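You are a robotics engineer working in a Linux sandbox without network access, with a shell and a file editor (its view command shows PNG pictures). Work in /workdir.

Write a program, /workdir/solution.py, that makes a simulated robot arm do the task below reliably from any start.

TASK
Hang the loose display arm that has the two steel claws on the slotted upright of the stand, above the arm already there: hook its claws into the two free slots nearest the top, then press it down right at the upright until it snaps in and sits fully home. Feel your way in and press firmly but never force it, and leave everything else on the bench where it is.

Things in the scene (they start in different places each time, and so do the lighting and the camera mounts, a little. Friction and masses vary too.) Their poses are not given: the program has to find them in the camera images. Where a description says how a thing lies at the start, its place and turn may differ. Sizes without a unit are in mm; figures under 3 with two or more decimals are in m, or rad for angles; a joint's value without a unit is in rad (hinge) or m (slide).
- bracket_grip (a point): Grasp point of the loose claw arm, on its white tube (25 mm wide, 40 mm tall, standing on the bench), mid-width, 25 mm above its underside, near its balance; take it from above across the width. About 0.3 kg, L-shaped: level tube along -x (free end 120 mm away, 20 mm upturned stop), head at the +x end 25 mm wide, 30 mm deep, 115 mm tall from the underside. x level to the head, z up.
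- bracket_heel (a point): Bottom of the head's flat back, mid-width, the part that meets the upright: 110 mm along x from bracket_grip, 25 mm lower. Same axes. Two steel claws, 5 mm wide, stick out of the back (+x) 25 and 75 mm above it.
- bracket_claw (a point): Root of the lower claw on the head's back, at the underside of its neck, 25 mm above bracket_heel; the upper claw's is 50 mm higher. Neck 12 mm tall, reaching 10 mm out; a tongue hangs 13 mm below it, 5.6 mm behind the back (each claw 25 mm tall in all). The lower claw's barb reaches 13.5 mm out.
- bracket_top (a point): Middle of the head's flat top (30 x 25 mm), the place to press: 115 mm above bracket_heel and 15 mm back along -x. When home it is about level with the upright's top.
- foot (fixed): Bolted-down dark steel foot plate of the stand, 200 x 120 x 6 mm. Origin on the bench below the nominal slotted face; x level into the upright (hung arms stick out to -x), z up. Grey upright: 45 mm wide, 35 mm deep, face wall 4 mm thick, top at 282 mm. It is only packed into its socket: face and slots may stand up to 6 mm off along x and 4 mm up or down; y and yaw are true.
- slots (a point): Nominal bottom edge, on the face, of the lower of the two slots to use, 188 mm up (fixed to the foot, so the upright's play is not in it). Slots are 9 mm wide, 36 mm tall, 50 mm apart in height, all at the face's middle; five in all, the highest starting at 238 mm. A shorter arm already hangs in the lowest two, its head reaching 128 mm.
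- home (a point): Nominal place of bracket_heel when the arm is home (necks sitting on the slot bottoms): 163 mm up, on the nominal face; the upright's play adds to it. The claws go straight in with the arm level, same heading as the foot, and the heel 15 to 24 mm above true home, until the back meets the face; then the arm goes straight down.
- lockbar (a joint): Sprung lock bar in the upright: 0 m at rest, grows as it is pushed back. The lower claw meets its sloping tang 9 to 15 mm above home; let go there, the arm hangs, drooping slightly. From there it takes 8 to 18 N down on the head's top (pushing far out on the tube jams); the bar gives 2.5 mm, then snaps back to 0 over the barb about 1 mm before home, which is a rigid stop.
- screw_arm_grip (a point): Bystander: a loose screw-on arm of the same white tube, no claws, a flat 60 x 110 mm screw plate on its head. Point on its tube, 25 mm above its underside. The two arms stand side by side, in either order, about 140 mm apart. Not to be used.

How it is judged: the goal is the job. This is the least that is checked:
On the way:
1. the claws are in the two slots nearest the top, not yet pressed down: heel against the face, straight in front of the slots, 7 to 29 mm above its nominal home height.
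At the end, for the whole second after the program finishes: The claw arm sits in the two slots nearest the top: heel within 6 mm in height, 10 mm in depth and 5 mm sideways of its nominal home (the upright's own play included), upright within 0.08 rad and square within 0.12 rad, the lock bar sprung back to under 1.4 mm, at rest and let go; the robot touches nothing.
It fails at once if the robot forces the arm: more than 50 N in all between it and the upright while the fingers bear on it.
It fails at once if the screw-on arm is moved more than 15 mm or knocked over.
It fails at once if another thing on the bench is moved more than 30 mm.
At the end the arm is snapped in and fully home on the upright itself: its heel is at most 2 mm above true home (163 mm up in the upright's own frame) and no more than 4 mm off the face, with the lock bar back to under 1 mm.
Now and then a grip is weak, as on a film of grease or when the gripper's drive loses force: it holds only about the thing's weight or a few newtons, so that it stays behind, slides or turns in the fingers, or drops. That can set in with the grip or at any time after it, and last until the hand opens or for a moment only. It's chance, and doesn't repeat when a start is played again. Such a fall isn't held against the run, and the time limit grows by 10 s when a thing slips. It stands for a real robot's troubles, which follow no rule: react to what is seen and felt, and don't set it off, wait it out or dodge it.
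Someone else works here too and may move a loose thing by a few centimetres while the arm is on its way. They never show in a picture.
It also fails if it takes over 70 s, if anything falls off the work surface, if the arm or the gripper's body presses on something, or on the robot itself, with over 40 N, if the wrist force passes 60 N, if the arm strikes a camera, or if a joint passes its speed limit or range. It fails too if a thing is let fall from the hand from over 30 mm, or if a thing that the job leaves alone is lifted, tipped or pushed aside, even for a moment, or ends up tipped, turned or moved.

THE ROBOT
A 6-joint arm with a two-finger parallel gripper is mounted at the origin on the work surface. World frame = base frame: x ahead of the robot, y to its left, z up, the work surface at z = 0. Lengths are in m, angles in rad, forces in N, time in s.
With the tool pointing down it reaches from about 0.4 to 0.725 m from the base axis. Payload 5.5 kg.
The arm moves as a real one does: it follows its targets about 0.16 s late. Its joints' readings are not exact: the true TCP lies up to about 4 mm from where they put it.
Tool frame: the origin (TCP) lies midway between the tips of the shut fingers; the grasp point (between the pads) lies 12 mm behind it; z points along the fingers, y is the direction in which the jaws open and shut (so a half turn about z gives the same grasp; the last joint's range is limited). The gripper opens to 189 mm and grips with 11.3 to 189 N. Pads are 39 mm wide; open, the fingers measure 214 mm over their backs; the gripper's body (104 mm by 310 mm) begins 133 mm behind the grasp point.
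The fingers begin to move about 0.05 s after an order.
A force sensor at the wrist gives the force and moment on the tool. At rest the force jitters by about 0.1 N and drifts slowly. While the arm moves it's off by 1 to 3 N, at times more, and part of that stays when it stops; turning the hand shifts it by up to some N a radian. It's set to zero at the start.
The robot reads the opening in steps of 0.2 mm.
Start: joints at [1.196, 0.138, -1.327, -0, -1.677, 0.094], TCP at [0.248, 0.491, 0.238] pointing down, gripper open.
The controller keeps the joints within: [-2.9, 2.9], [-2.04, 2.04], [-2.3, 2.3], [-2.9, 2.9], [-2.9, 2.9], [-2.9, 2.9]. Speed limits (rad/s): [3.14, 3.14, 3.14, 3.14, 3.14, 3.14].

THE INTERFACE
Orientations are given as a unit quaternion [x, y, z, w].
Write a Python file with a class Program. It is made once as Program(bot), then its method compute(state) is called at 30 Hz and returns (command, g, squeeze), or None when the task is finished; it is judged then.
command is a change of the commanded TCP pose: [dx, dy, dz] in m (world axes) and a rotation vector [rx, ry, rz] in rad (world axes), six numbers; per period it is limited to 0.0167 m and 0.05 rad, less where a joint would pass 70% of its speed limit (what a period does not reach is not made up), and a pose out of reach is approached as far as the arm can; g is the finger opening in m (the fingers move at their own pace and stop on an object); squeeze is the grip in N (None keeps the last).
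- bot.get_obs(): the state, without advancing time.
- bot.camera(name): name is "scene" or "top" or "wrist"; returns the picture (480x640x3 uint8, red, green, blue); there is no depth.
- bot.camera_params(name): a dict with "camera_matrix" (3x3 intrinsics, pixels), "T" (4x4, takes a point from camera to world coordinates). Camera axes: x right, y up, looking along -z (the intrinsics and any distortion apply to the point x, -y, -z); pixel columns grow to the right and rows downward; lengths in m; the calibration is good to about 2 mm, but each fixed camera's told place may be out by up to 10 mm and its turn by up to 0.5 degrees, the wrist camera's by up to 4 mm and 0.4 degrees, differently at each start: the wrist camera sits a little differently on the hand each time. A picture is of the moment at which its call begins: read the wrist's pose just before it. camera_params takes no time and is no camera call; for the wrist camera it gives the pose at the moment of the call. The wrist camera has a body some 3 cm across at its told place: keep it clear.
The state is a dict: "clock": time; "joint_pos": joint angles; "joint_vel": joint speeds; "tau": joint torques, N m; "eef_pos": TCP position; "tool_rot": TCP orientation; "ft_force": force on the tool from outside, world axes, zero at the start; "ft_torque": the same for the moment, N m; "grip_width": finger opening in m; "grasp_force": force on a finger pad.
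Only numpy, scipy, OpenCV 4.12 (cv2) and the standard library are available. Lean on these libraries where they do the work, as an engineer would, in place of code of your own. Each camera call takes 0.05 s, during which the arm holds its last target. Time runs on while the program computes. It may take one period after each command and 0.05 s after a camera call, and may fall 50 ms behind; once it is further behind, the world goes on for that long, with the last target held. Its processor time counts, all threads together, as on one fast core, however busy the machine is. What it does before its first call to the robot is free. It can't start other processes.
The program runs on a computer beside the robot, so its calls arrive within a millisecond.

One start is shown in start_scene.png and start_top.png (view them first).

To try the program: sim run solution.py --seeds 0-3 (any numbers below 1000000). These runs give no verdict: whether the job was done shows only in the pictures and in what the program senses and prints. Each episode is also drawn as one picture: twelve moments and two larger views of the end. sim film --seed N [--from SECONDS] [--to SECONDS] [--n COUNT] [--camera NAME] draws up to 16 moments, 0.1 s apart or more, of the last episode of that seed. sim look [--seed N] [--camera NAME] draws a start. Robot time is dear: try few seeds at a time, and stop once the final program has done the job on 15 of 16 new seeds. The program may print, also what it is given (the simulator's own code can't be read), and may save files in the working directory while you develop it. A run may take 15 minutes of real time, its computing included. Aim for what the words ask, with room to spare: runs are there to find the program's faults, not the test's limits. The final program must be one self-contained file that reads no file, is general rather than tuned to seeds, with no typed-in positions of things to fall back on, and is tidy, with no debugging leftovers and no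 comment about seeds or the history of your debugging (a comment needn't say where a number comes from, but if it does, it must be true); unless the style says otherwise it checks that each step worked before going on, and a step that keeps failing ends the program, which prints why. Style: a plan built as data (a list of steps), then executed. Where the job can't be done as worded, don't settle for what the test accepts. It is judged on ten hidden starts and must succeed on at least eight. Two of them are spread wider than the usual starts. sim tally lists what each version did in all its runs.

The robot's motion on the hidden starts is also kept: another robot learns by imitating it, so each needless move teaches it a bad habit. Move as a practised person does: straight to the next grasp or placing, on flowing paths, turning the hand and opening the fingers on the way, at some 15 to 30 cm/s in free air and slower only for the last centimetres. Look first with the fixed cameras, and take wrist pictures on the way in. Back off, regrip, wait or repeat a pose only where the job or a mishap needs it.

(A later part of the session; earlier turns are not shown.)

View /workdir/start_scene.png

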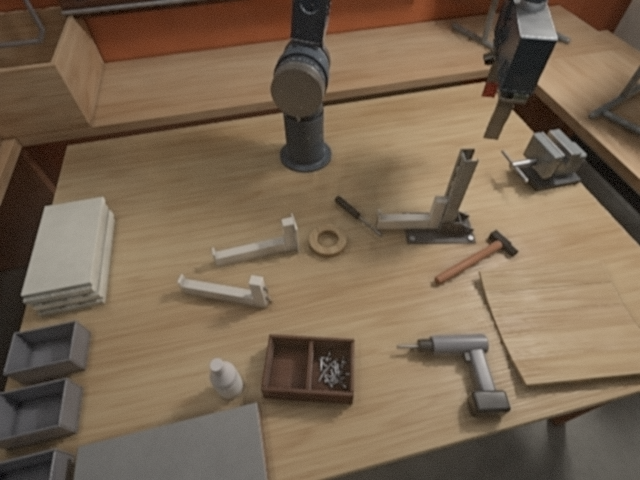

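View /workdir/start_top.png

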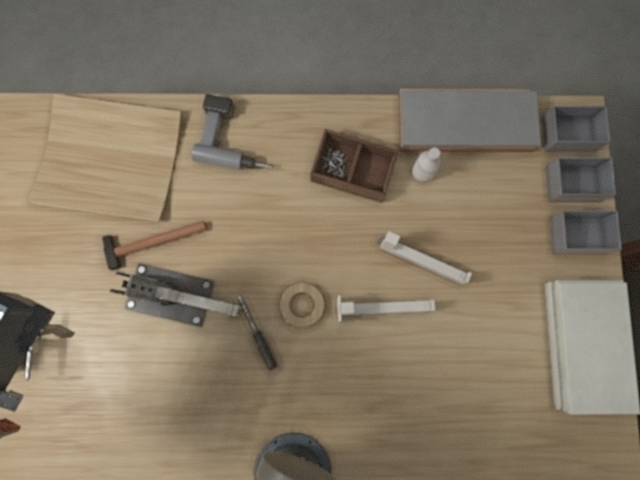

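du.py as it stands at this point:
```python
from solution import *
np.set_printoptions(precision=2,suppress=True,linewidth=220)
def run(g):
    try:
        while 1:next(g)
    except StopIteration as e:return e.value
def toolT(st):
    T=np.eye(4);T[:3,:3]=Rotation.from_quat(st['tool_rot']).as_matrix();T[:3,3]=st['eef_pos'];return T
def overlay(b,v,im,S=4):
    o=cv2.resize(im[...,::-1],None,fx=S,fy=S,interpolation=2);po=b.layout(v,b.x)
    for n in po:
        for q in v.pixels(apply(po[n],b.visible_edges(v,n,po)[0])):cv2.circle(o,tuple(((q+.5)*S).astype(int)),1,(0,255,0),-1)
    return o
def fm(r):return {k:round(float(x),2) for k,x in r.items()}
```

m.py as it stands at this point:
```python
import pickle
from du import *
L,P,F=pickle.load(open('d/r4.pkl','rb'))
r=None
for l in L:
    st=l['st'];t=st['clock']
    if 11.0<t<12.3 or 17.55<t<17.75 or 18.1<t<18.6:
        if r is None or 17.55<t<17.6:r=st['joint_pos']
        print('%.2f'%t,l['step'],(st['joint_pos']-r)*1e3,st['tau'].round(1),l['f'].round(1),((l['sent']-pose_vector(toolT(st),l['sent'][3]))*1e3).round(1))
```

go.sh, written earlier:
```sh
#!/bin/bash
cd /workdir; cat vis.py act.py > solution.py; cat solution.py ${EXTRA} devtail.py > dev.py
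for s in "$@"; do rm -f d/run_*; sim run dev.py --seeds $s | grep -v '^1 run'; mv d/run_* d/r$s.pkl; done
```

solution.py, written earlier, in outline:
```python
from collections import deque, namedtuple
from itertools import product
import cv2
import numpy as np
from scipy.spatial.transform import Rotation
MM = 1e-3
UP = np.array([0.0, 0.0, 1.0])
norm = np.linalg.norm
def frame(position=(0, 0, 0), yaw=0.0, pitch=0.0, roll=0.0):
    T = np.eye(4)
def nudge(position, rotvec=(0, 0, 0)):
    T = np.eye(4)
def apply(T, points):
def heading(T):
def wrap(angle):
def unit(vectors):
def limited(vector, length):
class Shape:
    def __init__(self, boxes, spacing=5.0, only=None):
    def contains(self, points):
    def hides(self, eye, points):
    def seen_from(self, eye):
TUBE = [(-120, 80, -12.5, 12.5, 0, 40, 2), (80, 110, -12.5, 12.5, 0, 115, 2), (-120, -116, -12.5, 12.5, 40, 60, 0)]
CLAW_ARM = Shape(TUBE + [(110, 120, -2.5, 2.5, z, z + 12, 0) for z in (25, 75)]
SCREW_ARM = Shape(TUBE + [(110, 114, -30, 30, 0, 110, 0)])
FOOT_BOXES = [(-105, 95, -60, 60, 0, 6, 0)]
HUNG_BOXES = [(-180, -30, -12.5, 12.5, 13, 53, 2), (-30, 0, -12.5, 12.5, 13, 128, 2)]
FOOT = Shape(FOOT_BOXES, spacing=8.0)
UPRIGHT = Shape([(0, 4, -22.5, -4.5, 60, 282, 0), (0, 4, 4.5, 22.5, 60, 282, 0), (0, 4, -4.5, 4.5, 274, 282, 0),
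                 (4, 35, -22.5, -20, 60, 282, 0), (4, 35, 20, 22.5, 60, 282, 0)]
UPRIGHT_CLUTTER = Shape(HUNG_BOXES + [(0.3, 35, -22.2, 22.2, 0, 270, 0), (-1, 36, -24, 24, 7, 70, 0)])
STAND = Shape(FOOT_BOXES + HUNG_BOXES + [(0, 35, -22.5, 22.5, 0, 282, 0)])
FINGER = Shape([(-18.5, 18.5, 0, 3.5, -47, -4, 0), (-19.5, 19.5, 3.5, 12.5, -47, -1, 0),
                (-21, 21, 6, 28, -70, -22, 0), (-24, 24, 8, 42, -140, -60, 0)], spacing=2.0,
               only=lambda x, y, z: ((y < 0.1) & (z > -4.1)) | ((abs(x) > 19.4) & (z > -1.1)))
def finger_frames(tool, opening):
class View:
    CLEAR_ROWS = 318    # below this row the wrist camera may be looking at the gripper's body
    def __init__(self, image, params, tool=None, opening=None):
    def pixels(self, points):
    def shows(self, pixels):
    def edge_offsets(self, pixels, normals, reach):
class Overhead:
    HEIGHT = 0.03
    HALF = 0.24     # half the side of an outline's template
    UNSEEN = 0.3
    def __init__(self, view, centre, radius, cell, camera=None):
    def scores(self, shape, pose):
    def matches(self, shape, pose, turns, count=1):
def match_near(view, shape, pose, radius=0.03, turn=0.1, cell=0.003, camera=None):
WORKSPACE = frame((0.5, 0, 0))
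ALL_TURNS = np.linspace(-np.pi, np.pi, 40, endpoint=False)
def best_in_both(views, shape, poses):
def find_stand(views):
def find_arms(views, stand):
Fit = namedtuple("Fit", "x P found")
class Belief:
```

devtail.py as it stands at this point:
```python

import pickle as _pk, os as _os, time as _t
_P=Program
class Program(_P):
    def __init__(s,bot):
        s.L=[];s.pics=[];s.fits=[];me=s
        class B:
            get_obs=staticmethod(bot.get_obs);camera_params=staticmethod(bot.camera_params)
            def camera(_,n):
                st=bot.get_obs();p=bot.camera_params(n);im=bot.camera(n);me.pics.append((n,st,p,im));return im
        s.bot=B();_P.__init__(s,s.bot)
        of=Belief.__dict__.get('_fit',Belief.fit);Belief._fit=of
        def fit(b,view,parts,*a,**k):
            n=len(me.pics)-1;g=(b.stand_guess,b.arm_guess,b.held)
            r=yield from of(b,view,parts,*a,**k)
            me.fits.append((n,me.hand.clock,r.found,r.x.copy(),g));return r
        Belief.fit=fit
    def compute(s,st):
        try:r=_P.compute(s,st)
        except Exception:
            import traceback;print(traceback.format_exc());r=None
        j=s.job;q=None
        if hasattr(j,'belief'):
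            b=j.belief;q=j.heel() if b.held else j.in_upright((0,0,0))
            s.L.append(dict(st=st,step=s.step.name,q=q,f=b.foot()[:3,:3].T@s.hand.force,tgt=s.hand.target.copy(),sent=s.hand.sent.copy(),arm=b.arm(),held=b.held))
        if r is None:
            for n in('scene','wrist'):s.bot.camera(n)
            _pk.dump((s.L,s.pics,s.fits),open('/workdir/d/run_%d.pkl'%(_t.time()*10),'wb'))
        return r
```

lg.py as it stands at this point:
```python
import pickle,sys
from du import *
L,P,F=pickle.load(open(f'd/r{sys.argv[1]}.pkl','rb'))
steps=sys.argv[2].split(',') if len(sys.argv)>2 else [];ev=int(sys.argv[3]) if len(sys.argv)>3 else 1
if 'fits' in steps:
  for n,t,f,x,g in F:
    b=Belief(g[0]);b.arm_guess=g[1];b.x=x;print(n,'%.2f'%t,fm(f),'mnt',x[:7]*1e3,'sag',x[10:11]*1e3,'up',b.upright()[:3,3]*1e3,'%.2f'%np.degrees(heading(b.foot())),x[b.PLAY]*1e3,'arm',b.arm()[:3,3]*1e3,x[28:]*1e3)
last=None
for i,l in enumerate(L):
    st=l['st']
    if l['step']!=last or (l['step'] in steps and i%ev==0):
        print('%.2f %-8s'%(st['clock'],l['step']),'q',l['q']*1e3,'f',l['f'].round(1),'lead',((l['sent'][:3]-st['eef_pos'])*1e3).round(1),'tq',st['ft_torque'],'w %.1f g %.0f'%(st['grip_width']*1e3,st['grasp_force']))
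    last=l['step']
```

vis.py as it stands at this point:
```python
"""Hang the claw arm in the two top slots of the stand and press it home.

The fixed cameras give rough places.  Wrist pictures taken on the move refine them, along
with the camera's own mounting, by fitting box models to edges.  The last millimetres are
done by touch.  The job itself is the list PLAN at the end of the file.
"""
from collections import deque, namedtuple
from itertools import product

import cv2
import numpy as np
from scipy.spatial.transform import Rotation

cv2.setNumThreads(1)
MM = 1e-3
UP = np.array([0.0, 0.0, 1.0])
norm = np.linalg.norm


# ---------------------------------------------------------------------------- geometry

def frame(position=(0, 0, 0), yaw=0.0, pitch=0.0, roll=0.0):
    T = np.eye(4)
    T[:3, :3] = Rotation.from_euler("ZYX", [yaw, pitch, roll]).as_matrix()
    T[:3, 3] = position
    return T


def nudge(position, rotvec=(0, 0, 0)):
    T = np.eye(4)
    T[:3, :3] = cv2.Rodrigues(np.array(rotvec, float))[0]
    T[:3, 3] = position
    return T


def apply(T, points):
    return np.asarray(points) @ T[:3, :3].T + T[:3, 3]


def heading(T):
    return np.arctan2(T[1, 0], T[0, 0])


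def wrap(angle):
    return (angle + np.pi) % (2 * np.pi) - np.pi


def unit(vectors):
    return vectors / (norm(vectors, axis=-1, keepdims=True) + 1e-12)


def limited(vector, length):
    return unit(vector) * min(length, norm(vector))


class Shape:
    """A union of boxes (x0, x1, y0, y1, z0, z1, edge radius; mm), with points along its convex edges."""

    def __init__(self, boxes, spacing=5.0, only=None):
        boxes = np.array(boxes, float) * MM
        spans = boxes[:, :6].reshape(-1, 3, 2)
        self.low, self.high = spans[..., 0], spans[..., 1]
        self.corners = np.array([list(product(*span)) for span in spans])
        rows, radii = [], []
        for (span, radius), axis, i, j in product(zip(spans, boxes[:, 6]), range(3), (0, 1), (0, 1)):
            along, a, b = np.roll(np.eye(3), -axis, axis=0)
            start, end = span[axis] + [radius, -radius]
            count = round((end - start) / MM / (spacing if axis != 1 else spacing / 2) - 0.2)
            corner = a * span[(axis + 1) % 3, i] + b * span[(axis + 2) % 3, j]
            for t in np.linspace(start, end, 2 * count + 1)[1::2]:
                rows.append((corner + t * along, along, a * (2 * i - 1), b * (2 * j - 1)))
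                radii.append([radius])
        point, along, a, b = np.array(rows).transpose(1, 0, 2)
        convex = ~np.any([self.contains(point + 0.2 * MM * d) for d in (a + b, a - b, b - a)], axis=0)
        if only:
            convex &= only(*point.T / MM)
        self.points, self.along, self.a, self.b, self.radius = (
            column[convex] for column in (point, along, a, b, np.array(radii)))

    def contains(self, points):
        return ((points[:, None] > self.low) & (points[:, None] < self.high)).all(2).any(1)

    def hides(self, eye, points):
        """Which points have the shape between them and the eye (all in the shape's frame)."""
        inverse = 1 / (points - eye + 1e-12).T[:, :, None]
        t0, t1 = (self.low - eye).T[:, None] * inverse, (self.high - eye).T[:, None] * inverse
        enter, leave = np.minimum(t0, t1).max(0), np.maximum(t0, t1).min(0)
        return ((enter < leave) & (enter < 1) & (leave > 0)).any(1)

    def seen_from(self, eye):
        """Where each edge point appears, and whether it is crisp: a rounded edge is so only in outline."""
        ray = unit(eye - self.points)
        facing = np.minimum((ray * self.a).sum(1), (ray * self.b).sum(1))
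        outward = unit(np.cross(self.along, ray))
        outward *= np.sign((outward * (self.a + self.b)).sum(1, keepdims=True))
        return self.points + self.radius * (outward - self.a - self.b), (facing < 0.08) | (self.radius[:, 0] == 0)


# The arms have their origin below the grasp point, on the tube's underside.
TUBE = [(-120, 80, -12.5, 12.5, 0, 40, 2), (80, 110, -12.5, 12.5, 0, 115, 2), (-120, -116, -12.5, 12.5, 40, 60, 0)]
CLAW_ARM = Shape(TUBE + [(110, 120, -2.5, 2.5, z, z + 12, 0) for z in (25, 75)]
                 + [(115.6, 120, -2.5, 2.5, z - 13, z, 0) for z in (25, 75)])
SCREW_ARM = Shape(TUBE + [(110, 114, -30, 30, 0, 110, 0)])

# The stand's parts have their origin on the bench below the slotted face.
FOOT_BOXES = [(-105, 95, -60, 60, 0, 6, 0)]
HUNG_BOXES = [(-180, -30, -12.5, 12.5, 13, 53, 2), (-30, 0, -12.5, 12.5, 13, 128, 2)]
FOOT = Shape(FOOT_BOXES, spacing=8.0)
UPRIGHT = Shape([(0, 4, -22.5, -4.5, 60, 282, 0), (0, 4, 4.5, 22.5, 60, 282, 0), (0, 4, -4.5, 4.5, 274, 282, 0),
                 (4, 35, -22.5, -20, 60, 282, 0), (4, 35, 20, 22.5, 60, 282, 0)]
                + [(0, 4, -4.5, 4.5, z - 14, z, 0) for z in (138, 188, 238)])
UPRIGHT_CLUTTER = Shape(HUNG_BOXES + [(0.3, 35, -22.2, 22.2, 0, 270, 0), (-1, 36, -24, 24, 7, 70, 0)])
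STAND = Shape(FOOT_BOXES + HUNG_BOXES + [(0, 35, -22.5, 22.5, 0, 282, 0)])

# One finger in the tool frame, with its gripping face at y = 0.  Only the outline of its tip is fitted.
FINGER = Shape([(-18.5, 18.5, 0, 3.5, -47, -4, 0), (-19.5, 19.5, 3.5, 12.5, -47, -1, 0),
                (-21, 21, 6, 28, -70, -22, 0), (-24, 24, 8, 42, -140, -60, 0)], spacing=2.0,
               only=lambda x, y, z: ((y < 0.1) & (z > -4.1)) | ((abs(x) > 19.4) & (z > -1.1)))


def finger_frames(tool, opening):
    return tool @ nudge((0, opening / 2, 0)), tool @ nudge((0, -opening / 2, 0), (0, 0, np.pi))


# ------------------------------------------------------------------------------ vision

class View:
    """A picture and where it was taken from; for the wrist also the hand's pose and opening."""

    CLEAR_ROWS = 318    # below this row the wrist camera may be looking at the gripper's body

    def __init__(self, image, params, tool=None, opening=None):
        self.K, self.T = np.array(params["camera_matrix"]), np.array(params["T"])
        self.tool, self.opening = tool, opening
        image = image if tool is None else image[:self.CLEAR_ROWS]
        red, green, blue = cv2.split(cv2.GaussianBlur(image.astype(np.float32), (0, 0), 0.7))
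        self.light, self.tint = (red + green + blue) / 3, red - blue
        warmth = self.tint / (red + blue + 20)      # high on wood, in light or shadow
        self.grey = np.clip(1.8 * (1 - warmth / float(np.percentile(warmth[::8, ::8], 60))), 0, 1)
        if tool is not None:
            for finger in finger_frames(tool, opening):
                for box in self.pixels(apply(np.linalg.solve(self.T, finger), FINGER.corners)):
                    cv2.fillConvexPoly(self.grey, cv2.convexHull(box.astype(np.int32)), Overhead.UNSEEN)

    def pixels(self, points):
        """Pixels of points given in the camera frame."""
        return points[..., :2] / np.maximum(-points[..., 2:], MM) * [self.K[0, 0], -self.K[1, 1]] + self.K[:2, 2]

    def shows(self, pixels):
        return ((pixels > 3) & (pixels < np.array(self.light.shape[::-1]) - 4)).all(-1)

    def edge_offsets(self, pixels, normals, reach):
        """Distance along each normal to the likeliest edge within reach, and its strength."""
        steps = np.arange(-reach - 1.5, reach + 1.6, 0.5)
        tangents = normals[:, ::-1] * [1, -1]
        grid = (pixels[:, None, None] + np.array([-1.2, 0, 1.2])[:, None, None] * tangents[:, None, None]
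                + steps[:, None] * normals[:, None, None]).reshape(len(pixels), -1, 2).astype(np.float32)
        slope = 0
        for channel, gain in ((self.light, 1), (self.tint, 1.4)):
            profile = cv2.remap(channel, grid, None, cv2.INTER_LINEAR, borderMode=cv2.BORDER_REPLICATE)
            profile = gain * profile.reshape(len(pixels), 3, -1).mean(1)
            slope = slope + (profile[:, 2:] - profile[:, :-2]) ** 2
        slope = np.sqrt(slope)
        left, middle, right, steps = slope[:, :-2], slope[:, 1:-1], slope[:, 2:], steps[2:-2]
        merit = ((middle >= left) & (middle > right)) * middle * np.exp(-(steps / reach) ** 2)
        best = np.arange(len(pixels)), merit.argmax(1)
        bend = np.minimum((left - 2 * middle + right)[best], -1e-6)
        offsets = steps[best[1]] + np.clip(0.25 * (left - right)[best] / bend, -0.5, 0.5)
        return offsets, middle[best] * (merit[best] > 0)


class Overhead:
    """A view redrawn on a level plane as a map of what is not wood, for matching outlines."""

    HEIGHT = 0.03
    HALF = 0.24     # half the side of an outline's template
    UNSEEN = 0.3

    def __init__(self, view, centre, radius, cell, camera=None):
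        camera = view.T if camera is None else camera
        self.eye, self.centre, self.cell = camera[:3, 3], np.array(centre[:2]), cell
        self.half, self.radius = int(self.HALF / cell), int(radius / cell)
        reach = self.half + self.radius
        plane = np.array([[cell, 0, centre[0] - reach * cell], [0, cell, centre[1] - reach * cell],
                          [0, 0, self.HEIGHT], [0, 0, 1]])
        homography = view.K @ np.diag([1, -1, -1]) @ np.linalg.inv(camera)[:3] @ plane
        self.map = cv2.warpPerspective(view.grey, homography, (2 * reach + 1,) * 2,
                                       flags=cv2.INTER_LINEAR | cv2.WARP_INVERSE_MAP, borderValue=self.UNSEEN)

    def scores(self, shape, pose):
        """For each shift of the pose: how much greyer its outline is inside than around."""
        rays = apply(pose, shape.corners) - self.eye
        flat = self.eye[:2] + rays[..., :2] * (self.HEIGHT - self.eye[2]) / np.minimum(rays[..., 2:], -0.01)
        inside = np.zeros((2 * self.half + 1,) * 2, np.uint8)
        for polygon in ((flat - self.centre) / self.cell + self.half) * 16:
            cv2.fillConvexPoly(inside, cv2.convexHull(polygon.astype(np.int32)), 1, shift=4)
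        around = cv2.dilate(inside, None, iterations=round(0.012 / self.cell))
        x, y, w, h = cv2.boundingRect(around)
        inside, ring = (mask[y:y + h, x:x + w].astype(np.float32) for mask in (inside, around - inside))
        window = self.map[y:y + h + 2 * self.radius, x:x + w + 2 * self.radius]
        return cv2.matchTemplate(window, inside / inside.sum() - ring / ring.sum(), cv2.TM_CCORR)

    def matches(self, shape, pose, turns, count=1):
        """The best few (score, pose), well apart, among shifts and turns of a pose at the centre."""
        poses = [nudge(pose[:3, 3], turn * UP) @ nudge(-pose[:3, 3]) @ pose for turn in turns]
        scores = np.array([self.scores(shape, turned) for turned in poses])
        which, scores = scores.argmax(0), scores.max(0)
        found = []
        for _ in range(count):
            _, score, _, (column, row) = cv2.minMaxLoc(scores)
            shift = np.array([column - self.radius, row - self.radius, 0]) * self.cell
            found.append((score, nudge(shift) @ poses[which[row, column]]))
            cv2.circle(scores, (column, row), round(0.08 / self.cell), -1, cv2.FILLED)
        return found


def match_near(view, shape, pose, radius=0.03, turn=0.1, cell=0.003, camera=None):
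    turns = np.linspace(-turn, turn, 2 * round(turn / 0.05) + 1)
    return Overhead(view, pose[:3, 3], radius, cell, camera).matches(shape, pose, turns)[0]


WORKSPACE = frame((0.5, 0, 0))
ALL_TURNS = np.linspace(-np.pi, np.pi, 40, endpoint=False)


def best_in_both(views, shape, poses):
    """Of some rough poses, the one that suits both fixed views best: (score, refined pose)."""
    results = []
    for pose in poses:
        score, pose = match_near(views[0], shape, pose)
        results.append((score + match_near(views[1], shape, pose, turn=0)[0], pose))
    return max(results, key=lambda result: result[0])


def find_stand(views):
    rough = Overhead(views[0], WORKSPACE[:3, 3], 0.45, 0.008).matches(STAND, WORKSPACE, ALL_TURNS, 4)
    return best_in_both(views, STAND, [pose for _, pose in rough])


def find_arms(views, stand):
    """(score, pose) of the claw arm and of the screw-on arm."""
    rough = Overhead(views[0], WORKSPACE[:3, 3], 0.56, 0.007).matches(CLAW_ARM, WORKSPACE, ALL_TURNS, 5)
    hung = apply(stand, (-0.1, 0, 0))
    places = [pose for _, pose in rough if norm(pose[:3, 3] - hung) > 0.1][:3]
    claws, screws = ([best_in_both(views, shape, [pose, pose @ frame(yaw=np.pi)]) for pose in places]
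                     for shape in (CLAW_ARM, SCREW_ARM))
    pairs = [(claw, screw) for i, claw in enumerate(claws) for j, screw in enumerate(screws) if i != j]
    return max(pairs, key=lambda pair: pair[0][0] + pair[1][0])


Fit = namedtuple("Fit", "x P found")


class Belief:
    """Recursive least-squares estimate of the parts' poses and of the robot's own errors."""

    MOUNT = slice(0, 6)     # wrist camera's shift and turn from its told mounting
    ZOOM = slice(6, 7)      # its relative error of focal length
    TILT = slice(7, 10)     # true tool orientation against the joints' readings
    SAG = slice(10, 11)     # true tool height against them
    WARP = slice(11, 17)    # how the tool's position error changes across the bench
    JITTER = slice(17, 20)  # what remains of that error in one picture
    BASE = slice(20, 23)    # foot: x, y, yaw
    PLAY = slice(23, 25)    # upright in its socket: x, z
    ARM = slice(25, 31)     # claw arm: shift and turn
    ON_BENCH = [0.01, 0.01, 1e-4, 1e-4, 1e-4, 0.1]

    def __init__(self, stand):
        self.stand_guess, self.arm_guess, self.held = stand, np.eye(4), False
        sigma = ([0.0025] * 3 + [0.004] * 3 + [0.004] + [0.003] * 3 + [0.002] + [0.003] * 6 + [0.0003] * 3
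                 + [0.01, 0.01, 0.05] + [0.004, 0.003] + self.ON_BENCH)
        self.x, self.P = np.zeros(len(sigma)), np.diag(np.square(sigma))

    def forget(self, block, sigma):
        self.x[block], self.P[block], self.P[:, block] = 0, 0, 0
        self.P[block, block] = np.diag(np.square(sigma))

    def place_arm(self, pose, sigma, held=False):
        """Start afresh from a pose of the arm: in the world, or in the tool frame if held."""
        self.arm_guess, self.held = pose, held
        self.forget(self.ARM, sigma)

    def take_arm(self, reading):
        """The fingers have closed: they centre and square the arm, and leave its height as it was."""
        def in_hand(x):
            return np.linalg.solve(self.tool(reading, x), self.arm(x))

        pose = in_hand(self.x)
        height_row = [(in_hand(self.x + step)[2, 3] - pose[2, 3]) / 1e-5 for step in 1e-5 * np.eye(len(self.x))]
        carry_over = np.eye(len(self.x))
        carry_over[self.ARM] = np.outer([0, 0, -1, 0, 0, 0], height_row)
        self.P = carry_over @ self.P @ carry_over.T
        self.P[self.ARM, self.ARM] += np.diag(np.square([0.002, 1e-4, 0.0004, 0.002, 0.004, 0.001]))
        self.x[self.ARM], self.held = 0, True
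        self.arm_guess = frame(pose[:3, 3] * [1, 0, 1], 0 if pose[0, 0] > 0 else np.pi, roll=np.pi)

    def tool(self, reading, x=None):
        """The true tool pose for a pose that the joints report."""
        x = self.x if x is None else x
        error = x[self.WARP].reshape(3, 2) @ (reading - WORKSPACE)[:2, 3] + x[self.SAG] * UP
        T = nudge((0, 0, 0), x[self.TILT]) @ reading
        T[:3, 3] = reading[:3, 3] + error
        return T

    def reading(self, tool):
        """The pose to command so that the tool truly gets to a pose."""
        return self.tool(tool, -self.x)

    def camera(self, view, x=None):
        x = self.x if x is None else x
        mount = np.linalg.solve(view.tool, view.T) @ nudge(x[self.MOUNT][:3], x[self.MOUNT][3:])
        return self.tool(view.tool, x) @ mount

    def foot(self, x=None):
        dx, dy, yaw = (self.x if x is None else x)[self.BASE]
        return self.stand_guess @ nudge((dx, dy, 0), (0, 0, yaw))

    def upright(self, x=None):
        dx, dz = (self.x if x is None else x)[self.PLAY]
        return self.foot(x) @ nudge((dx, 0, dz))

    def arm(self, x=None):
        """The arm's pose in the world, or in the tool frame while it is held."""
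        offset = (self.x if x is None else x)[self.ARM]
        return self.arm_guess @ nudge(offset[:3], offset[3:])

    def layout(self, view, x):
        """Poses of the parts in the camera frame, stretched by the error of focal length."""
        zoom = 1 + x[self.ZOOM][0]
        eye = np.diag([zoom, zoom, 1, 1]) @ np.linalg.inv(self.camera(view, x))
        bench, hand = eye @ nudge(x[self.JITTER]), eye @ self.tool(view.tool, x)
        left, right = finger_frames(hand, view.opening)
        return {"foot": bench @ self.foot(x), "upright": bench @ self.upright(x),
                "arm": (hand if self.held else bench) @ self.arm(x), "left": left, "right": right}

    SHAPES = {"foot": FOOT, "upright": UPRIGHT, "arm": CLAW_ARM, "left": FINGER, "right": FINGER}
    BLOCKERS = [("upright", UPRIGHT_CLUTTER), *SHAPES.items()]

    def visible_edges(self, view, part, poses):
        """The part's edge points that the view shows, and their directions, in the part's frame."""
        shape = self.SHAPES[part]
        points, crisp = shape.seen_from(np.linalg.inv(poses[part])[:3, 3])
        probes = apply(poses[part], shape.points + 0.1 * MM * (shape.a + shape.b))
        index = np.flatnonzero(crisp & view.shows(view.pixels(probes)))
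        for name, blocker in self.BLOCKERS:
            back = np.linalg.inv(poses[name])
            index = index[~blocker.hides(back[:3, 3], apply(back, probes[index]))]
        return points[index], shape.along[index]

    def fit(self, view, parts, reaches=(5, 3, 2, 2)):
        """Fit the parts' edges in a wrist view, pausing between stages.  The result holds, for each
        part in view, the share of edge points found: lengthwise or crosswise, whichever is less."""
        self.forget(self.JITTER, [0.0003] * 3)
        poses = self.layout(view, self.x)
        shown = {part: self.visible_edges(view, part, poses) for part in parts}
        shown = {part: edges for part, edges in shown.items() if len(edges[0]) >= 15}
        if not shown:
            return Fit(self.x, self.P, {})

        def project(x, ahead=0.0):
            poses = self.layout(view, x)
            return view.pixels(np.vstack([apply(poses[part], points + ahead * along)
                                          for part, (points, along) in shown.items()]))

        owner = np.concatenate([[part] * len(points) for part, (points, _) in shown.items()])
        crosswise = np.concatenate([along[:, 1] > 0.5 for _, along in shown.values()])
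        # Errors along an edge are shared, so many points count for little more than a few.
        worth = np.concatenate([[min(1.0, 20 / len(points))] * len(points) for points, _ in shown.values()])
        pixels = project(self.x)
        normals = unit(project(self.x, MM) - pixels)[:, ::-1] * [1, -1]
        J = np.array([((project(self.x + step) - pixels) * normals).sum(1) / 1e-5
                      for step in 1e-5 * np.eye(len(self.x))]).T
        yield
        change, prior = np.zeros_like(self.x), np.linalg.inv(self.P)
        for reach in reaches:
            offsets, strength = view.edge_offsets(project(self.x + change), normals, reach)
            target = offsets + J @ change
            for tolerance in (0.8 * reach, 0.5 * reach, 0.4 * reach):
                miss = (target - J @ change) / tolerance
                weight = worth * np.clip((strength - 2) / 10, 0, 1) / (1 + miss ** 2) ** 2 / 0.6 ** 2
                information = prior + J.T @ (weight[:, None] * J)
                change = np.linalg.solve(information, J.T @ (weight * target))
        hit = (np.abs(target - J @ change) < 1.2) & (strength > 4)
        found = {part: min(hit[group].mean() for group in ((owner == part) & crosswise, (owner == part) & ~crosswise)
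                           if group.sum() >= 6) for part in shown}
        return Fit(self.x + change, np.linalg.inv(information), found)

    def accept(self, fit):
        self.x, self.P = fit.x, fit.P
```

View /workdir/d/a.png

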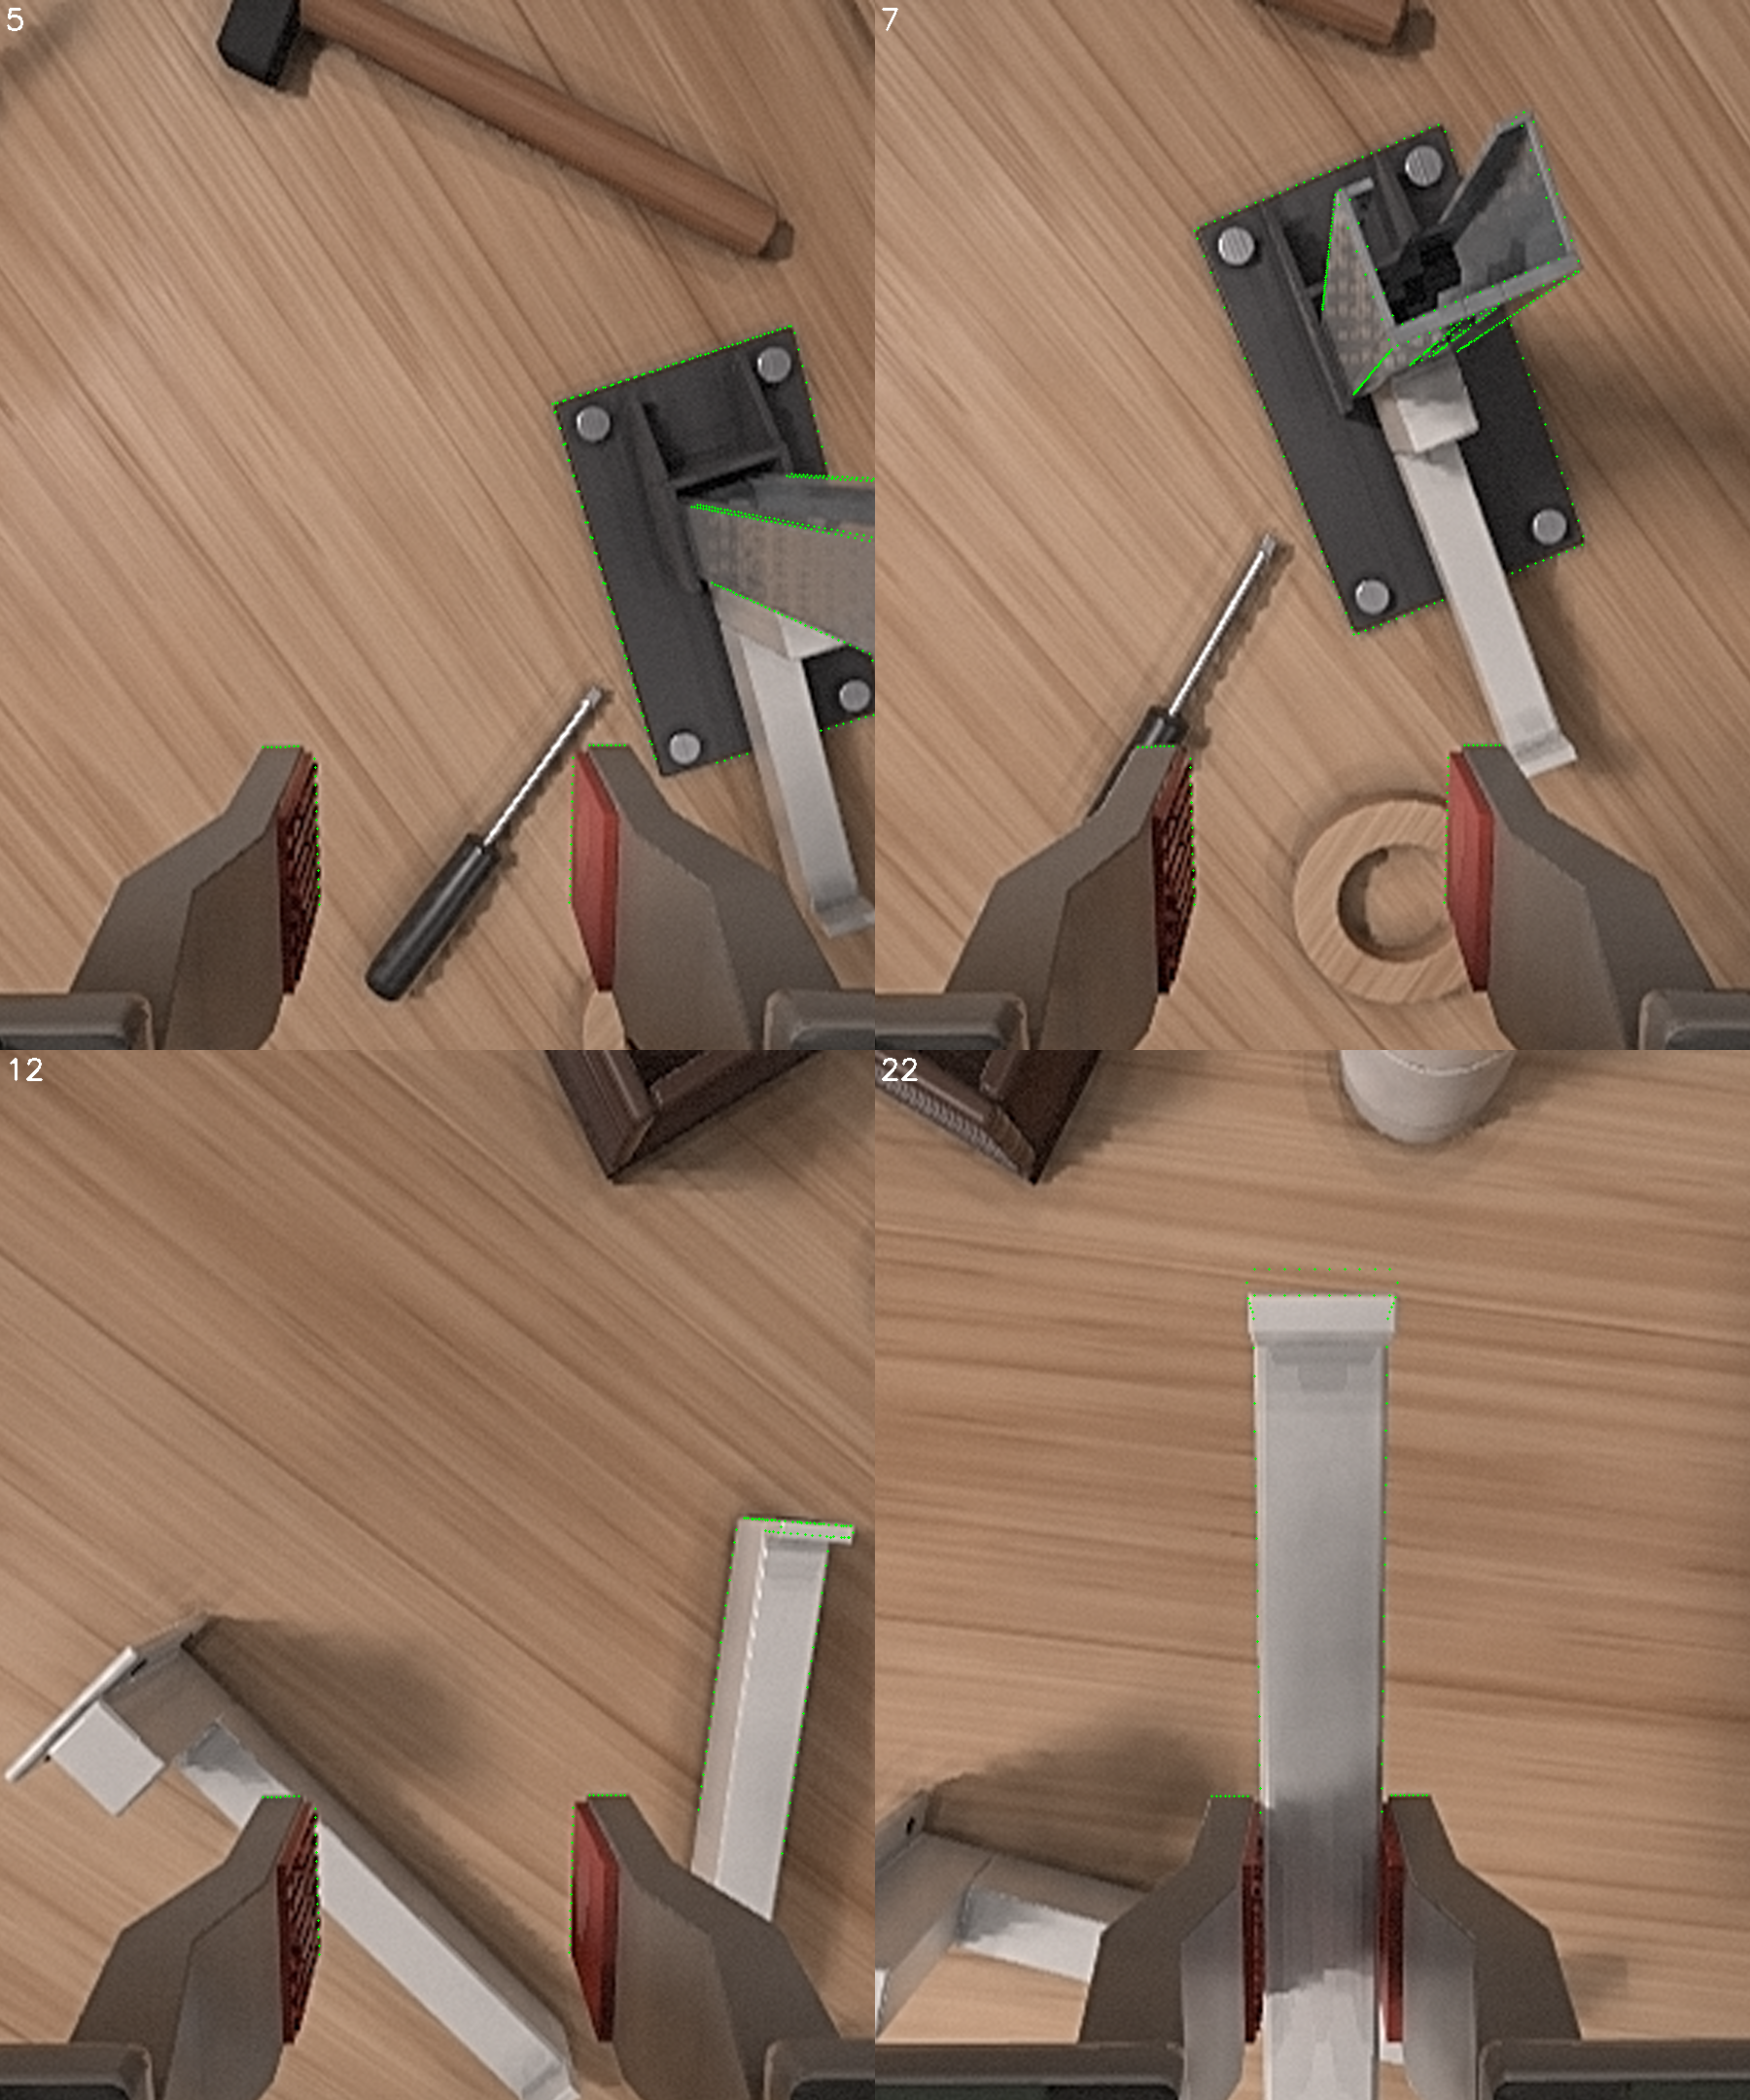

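```bash
cd /workdir; sed -i 's/(-120, -116, -12.5, 12.5, 40, 60, 0)/(-120, -114, -12.5, 12.5, 40, 60, 0)/' vis.py
python3 - <<'E'
s=open('devtail.py').read()
s=s.replace("s.L=[];s.pics=[];s.fits=[];me=s","""me=s;s.out=open('/workdir/d/run_0','wb')
        class Lst(list):
            def append(l,o):
                list.append(l,0);_pk.dump((l.k,o),me.out);me.out.flush()
        s.L,s.pics,s.fits=Lst(),Lst(),Lst();s.L.k,s.pics.k,s.fits.k=0,1,2""")
s=s.replace("            _pk.dump((s.L,s.pics,s.fits),open('/workdir/d/run_%d.pkl'%(_t.time()*10),'wb'))\n","")
open('devtail.py','w').write(s)
open('pack.py','w').write('''import pickle,sys
from solution import *
f=open('d/run_0','rb');o=([],[],[])
while 1:
    try:k,v=pickle.load(f)
    except Exception:break
    o[k].append(v)
pickle.dump(o,open(f'd/r{sys.argv[1]}.pkl','wb'))
''')
E
sed -i 's#mv d/run_\* d/r$s.pkl#python3 pack.py $s#' go.sh; ./go.sh 3; python3 lg.py 3 fits | cut -c1-230; python3 - <<'E'
import pickle,cv2,numpy as np
L,P,F=pickle.load(open('/workdir/d/r3.pkl','rb'))
I=[cv2.putText(p[3][...,::-1].copy(),'%.2f z%.0f'%(p[1]['clock'],p[1]['eef_pos'][2]*1e3),(5,30),0,1,(255,255,255),2)[:380] for p in P[7:19]]
while len(I)%3:I.append(I[0]*0)
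cv2.imwrite('/workdir/d/a.png',np.vstack([np.hstack(I[i:i+3]) for i in range(0,len(I),3)]))
E
```

View /workdir/d/a.png

```text
seed 3: ran (15.07 s, 0.2 s of it while the program computed)
  peaks (forces smoothed over 0.04 s; joint_speed as a share of its limit): {'wrist_N': 15.16, 'joint_speed': 0.53}; upsets: ['bracket was moved 25 mm at 3.6 s']
  printed:
    press -1.6 True 5.1
    The claw arm is snapped in and home.
seed 3 drawn, picture: /workdir/pics/film_19_3.png
2 0.38 {'left': 1.0, 'right': 1.0} mnt [-0.17 -0.23 -1.53  0.04  0.17  0.03  1.02] sag [-0.] up [566. 101.   0.] 92.86 [0. 0.] arm [ 626. -368.    0.] [0. 0. 0.]
3 1.70 {'foot': 0.91, 'upright': 0.74} mnt [-0.81 -0.58 -1.89  1.42 -2.01  0.03 -0.56] sag [0.28] up [561.85  99.04   2.55] 92.48 [-7.65  2.55] arm [ 626. -368.    0.] [0. 0. 0.]
4 1.92 {'foot': 1.0, 'upright': 0.68} mnt [-1.01 -0.63 -1.91  1.62 -2.7   0.08 -0.7 ] sag [0.53] up [562.47  98.64   2.51] 92.44 [-8.21  2.51] arm [ 626. -368.    0.] [0. 0. 0.]
5 2.17 {'foot': 0.92, 'upright': 0.73} mnt [-1.29 -0.73 -1.82  2.03 -3.68  0.15 -0.37] sag [0.38] up [562.93  98.72   1.92] 92.47 [-8.61  1.92] arm [ 626. -368.    0.] [0. 0. 0.]
6 2.42 {'foot': 0.97, 'upright': 0.7} mnt [-1.41 -0.89 -1.81  2.68 -4.07  0.18 -0.42] sag [0.39] up [563.16  98.78   1.51] 92.47 [-8.94  1.51] arm [ 626. -368.    0.] [0. 0. 0.]
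7 2.67 {'foot': 1.0, 'upright': 0.7} mnt [-1.46 -0.94 -1.81  2.88 -4.27  0.21 -0.44] sag [0.39] up [563.22  98.9    1.43] 92.47 [-9.    1.43] arm [ 626. -368.    0.] [0. 0. 0.]
8 2.95 {'arm': 1.0} mnt [-1.49 -0.95 -1.72  2.93 -4.36  0.2  -0.11] sag [0.6] up [563.22  98.9    1.57] 92.47 [-8.97  1.57] arm [ 618.71 -363.97   -0.  ] [0.   0.   7.51]
9 3.17 {'arm': 0.86} mnt [-1.46 -0.97 -1.6   3.01 -4.24  0.21  0.35] sag [0.68] up [563.22  98.94   1.65] 92.46 [-9.05  1.65] arm [ 618.7  -363.49   -0.  ] [0.   0.   8.29]
10 3.42 {'arm': 0.85} mnt [-1.36 -0.92 -1.55  2.8  -3.89  0.25  0.6 ] sag [0.29] up [563.25  99.07   1.58] 92.46 [-9.28  1.58] arm [ 618.98 -362.42    0.01] [0.   0.   8.88]
11 3.67 {'arm': 0.98} mnt [-1.28 -0.89 -1.46  2.71 -3.62  0.29  0.97] sag [0.22] up [563.31  99.19   1.61] 92.47 [-9.41  1.61] arm [ 619.16 -361.91    0.01] [0.   0.   9.14]
12 3.92 {'arm': 0.1} mnt [-1.3  -0.9  -1.48  2.73 -3.69  0.29  0.9 ] sag [0.2] up [563.31  99.17   1.6 ] 92.47 [-9.39  1.6 ] arm [ 619.16 -361.94    0.01] [0.   0.   9.27]
12 4.02 {'arm': 0.98} mnt [-1.23 -0.86 -1.43  2.59 -3.46  0.31  1.1 ] sag [0.35] up [563.32  99.2    1.65] 92.48 [-9.45  1.65] arm [ 606.94 -340.04    0.01] [ 0.   -0.   -0.66]
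13 4.17 {'arm': 0.97} mnt [-1.19 -0.81 -1.44  2.37 -3.31  0.31  1.05] sag [0.45] up [563.33  99.18   1.65] 92.47 [-9.49  1.65] arm [ 606.94 -340.14    0.01] [ 0.   -0.    0.55]
14 4.42 {'arm': 1.0} mnt [-1.15 -0.77 -1.44  2.24 -3.17  0.32  1.08] sag [0.5] up [563.34  99.22   1.66] 92.48 [-9.51  1.66] arm [ 606.99 -340.08    0.  ] [ 0.   -0.    0.11]
15 4.67 {'arm': 0.99} mnt [-1.15 -0.74 -1.4   2.09 -3.18  0.32  1.24] sag [0.58] up [563.34  99.22   1.69] 92.47 [-9.52  1.69] arm [ 607.   -340.06    0.  ] [ 0.   -0.   -0.29]
16 4.92 {'arm': 1.0} mnt [-1.29 -0.79 -1.35  2.31 -3.65  0.31  1.41] sag [0.61] up [563.31  99.21   1.71] 92.48 [-9.46  1.71] arm [ 606.95 -340.15    0.  ] [ 0.   -0.    0.18]
17 5.17 {'arm': 1.0} mnt [-1.37 -0.87 -1.34  2.62 -3.94  0.3   1.42] sag [0.57] up [563.3   99.21   1.71] 92.48 [-9.41  1.71] arm [ 606.93 -340.22    0.  ] [ 0.   -0.    0.46]
18 5.58 {'arm': 1.0} mnt [-1.46 -0.88 -1.35  2.64 -4.21  0.37  1.36] sag [0.53] up [563.29  99.23   1.69] 92.48 [-9.41  1.69] arm [-0.16  0.01 15.  ] [-0.19  0.02 -0.06]
19 5.90 {'arm': 1.0} mnt [-1.45 -0.89 -1.35  2.69 -4.17  0.3   1.37] sag [0.52] up [563.29  99.22   1.7 ] 92.48 [-9.41  1.7 ] arm [-0.17  0.01 14.94] [-0.19 -0.07 -0.  ]
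20 6.22 {'arm': 0.83} mnt [-1.45 -0.9  -1.34  2.72 -4.17  0.29  1.42] sag [0.52] up [563.29  99.22   1.71] 92.48 [-9.41  1.71] arm [-0.17  0.01 14.93] [-0.19 -0.18  0.01]
21 6.53 {'arm': 0.94, 'foot': 0.78} mnt [-1.4  -0.52 -1.58  1.21 -3.99  0.31  0.66] sag [0.48] up [563.34  99.03   1.49] 92.48 [-9.43  1.49] arm [-0.09  0.02 15.31] [-0.27  0.21 -0.01]
22 6.85 {'arm': 0.98} mnt [-1.4  -0.52 -1.62  1.19 -3.97  0.26  0.49] sag [0.42] up [563.34  99.02   1.45] 92.48 [-9.43  1.45] arm [-0.19  0.03 15.16] [-0.26  0.24  0.04]
23 7.17 {'arm': 1.0} mnt [-1.4  -0.52 -1.64  1.2  -3.96  0.24  0.45] sag [0.4] up [563.34  99.01   1.44] 92.48 [-9.43  1.44] arm [-0.26  0.03 15.1 ] [-0.23  0.13  0.05]
24 7.48 {'arm': 0.85} mnt [-1.41 -0.52 -1.64  1.18 -4.01  0.25  0.43] sag [0.38] up [563.33  99.01   1.44] 92.48 [-9.42  1.44] arm [-0.22  0.04 15.03] [-0.27  0.19  0.04]
25 7.80 {'arm': 0.98} mnt [-1.42 -0.51 -1.64  1.16 -4.05  0.28  0.43] sag [0.37] up [563.33  99.01   1.44] 92.48 [-9.42  1.44] arm [-0.18  0.04 15.  ] [-0.28  0.32  0.02]
0.00 survey   q [404.91 297.78 238.03] f [0. 0. 0.] lead [0. 0. 0.] tq [-0.  0.  0.] w 188.5 g 0
0.38 reach    q [404.91 297.78 238.03] f [0.2 0.1 0.3] lead [ 2.  -3.8  2. ] tq [-0.  0. -0.] w 188.5 g 0
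5.23 grip     q [-441.58  -24.53   17.26] f [-1.   0.1 -0.6] lead [ 0.1  0.7 -5.1] tq [0.01 0.02 0.  ] w 58.0 g 0
5.47 carry    q [-426.26   84.43   -1.81] f [-0.   1.3  5.5] lead [-0.2  0.1 -0. ] tq [ 0.26  0.42 -0.05] w 24.7 g 100
7.97 insert   q [-42.84   1.06 181.29] f [ 0.9 -0.2 -0.2] lead [-0.7 16.1  0.6] tq [ 0.14 -0.01 -0.  ] w 24.7 g 100
9.37 lower    q [ -1.53  -0.11 182.25] f [-8.8  0.4 -2.9] lead [-0.1 -0.6 -1.2] tq [-2.38 -0.09 -0.05] w 24.7 g 100
10.10 let go   q [ -1.41  -0.59 171.88] f [-8.6 -0.4  5.6] lead [0. 0. 0.] tq [-1.92 -0.09 -0.03] w 24.7 g 100
11.20 press    q [-36.43   0.5  303.6 ] f [ 0.7  0.3 -0.7] lead [ 0.  10.9 -5.4] tq [ 0.15  0.01 -0.01] w 1.5 g 0
13.17 withdraw q [-25.28  -0.09 275.4 ] f [-1.2  1.9 14.7] lead [0.  0.  1.2] tq [-0.08  0.64  0.04] w 0.5 g 7
```

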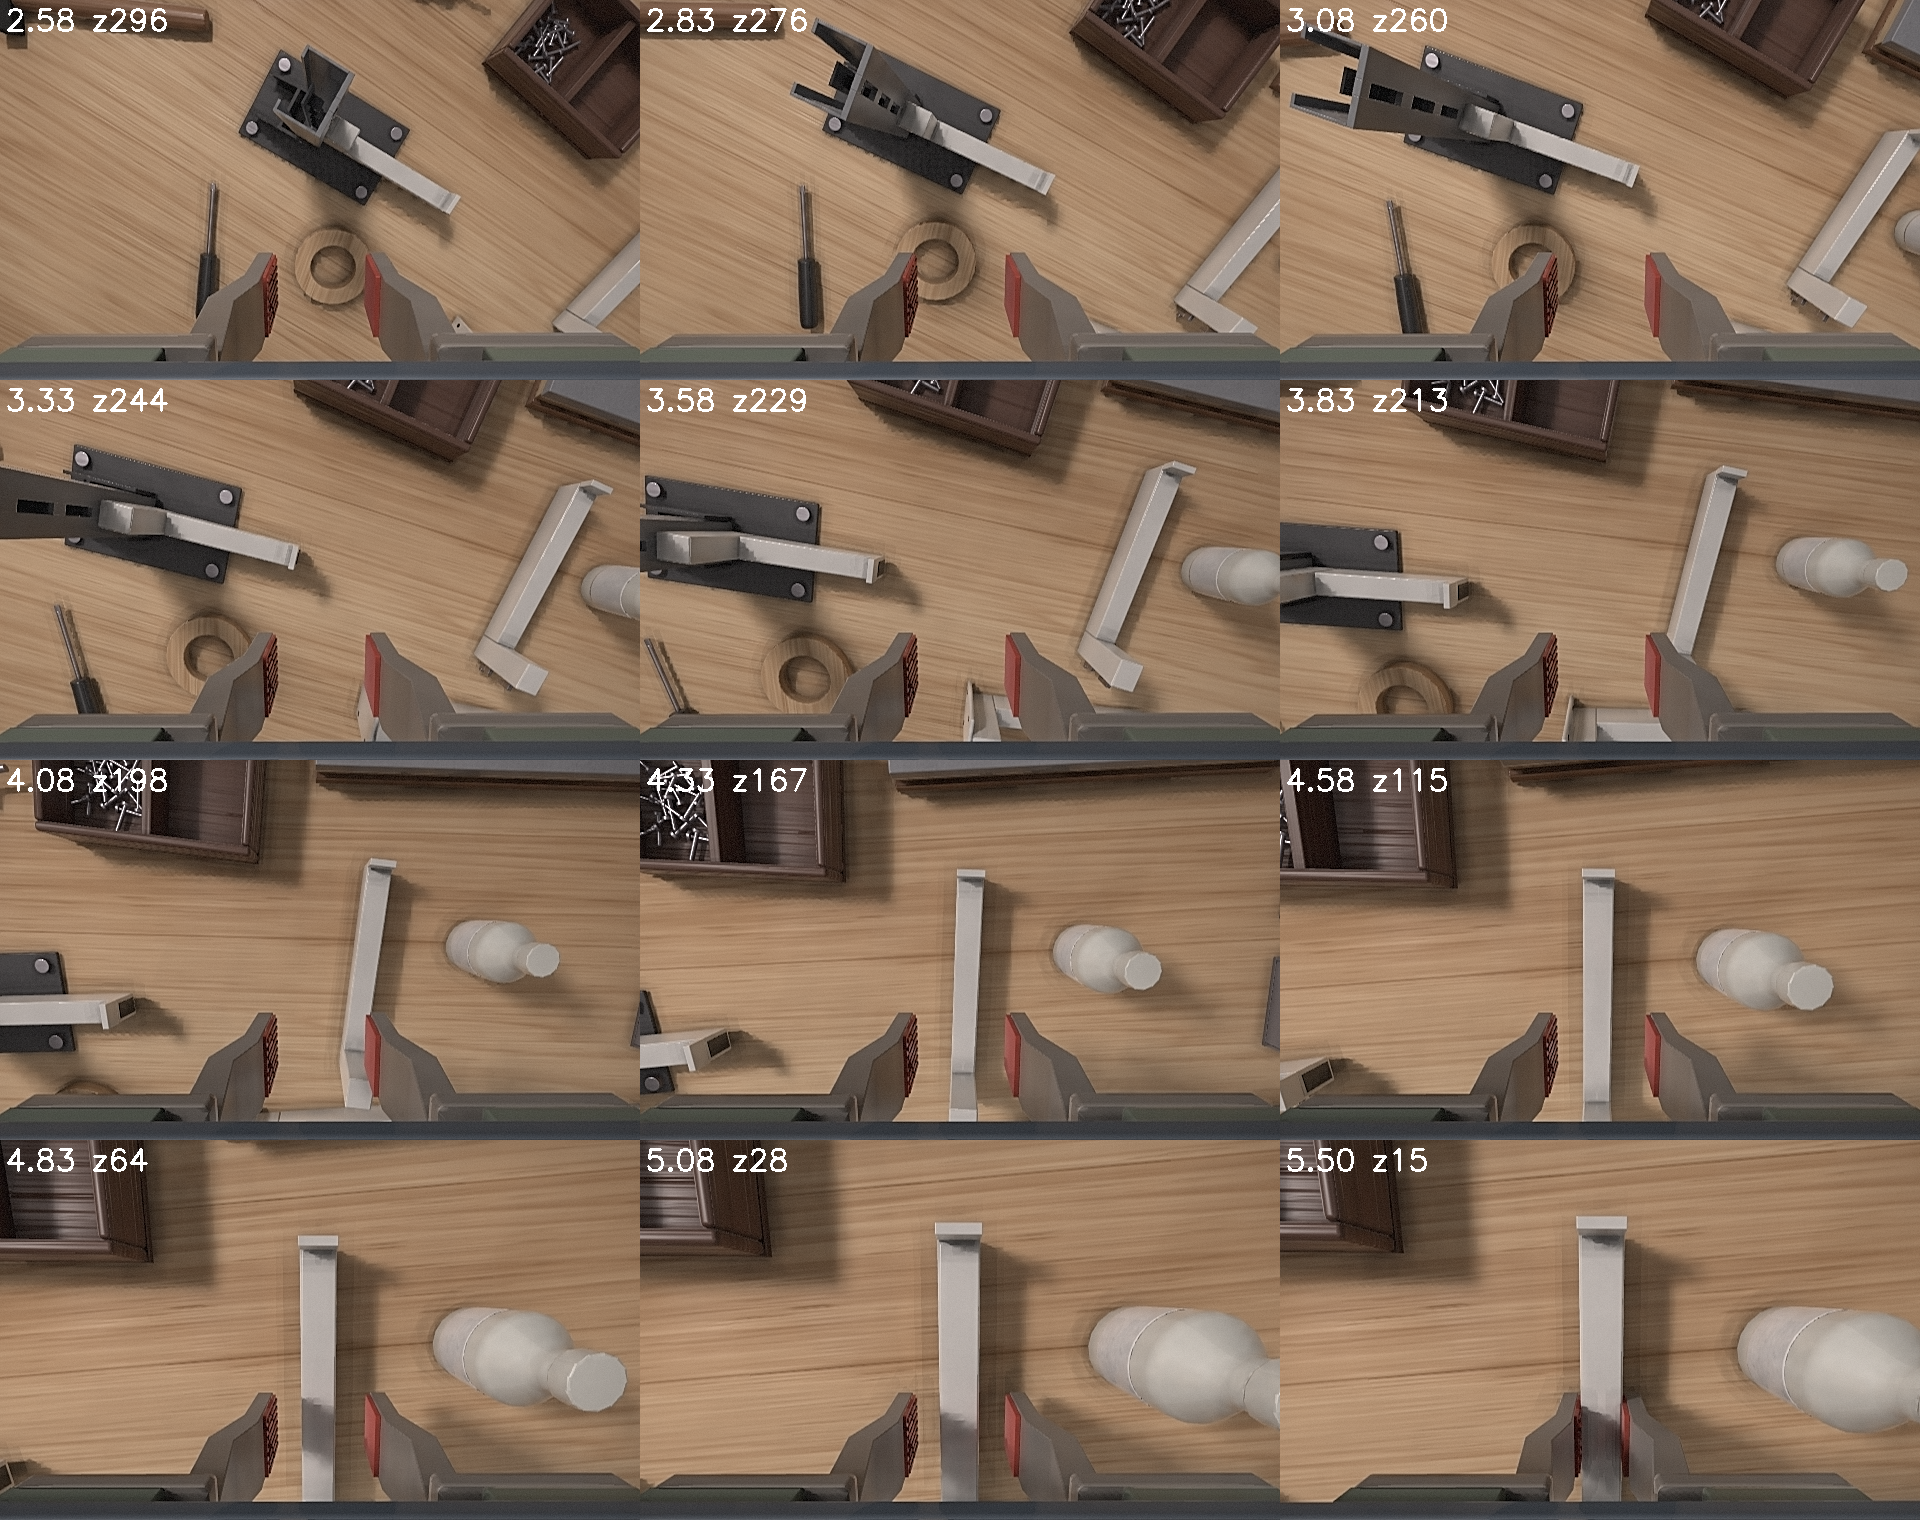

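```bash
cd /workdir; cat > m.py <<'E'
import pickle
from du import *
from scipy.optimize import least_squares
S=[l['st'] for s in (0,1,3,4,10) for l in pickle.load(open(f'd/r{s}.pkl','rb'))[0] if l['step'] in('reach','carry')]
q=np.array([s['joint_pos'] for s in S]);p=np.array([s['eef_pos'] for s in S])
r=p[:,0]*np.cos(q[:,0])+p[:,1]*np.sin(q[:,0]);y=-p[:,0]*np.sin(q[:,0])+p[:,1]*np.cos(q[:,0]);print(y.mean(),y.std())
a=q[:,1];b=a-q[:,2];o=a*0
A=np.vstack([np.c_[np.sin(a),np.sin(b),-np.cos(b),o+1,o],np.c_[np.cos(a),np.cos(b),np.sin(b),o,o+1]]);x=np.linalg.lstsq(A,np.r_[r,p[:,2]],rcond=None)[0]
print(x*1e3,(A@x-np.r_[r,p[:,2]]).std(),q.min(0),q.max(0))
E
python3 m.py
```

```text
-0.05155588875459536 0.00043740218656250084
[ 369.68  499.21   -4.14    0.08 -176.4 ] 0.0016338429627536309 [-0.65 -0.2  -1.68 -0.   -1.85 -2.2 ] [ 1.2   0.59 -0.96  0.   -1.23  2.09]
```

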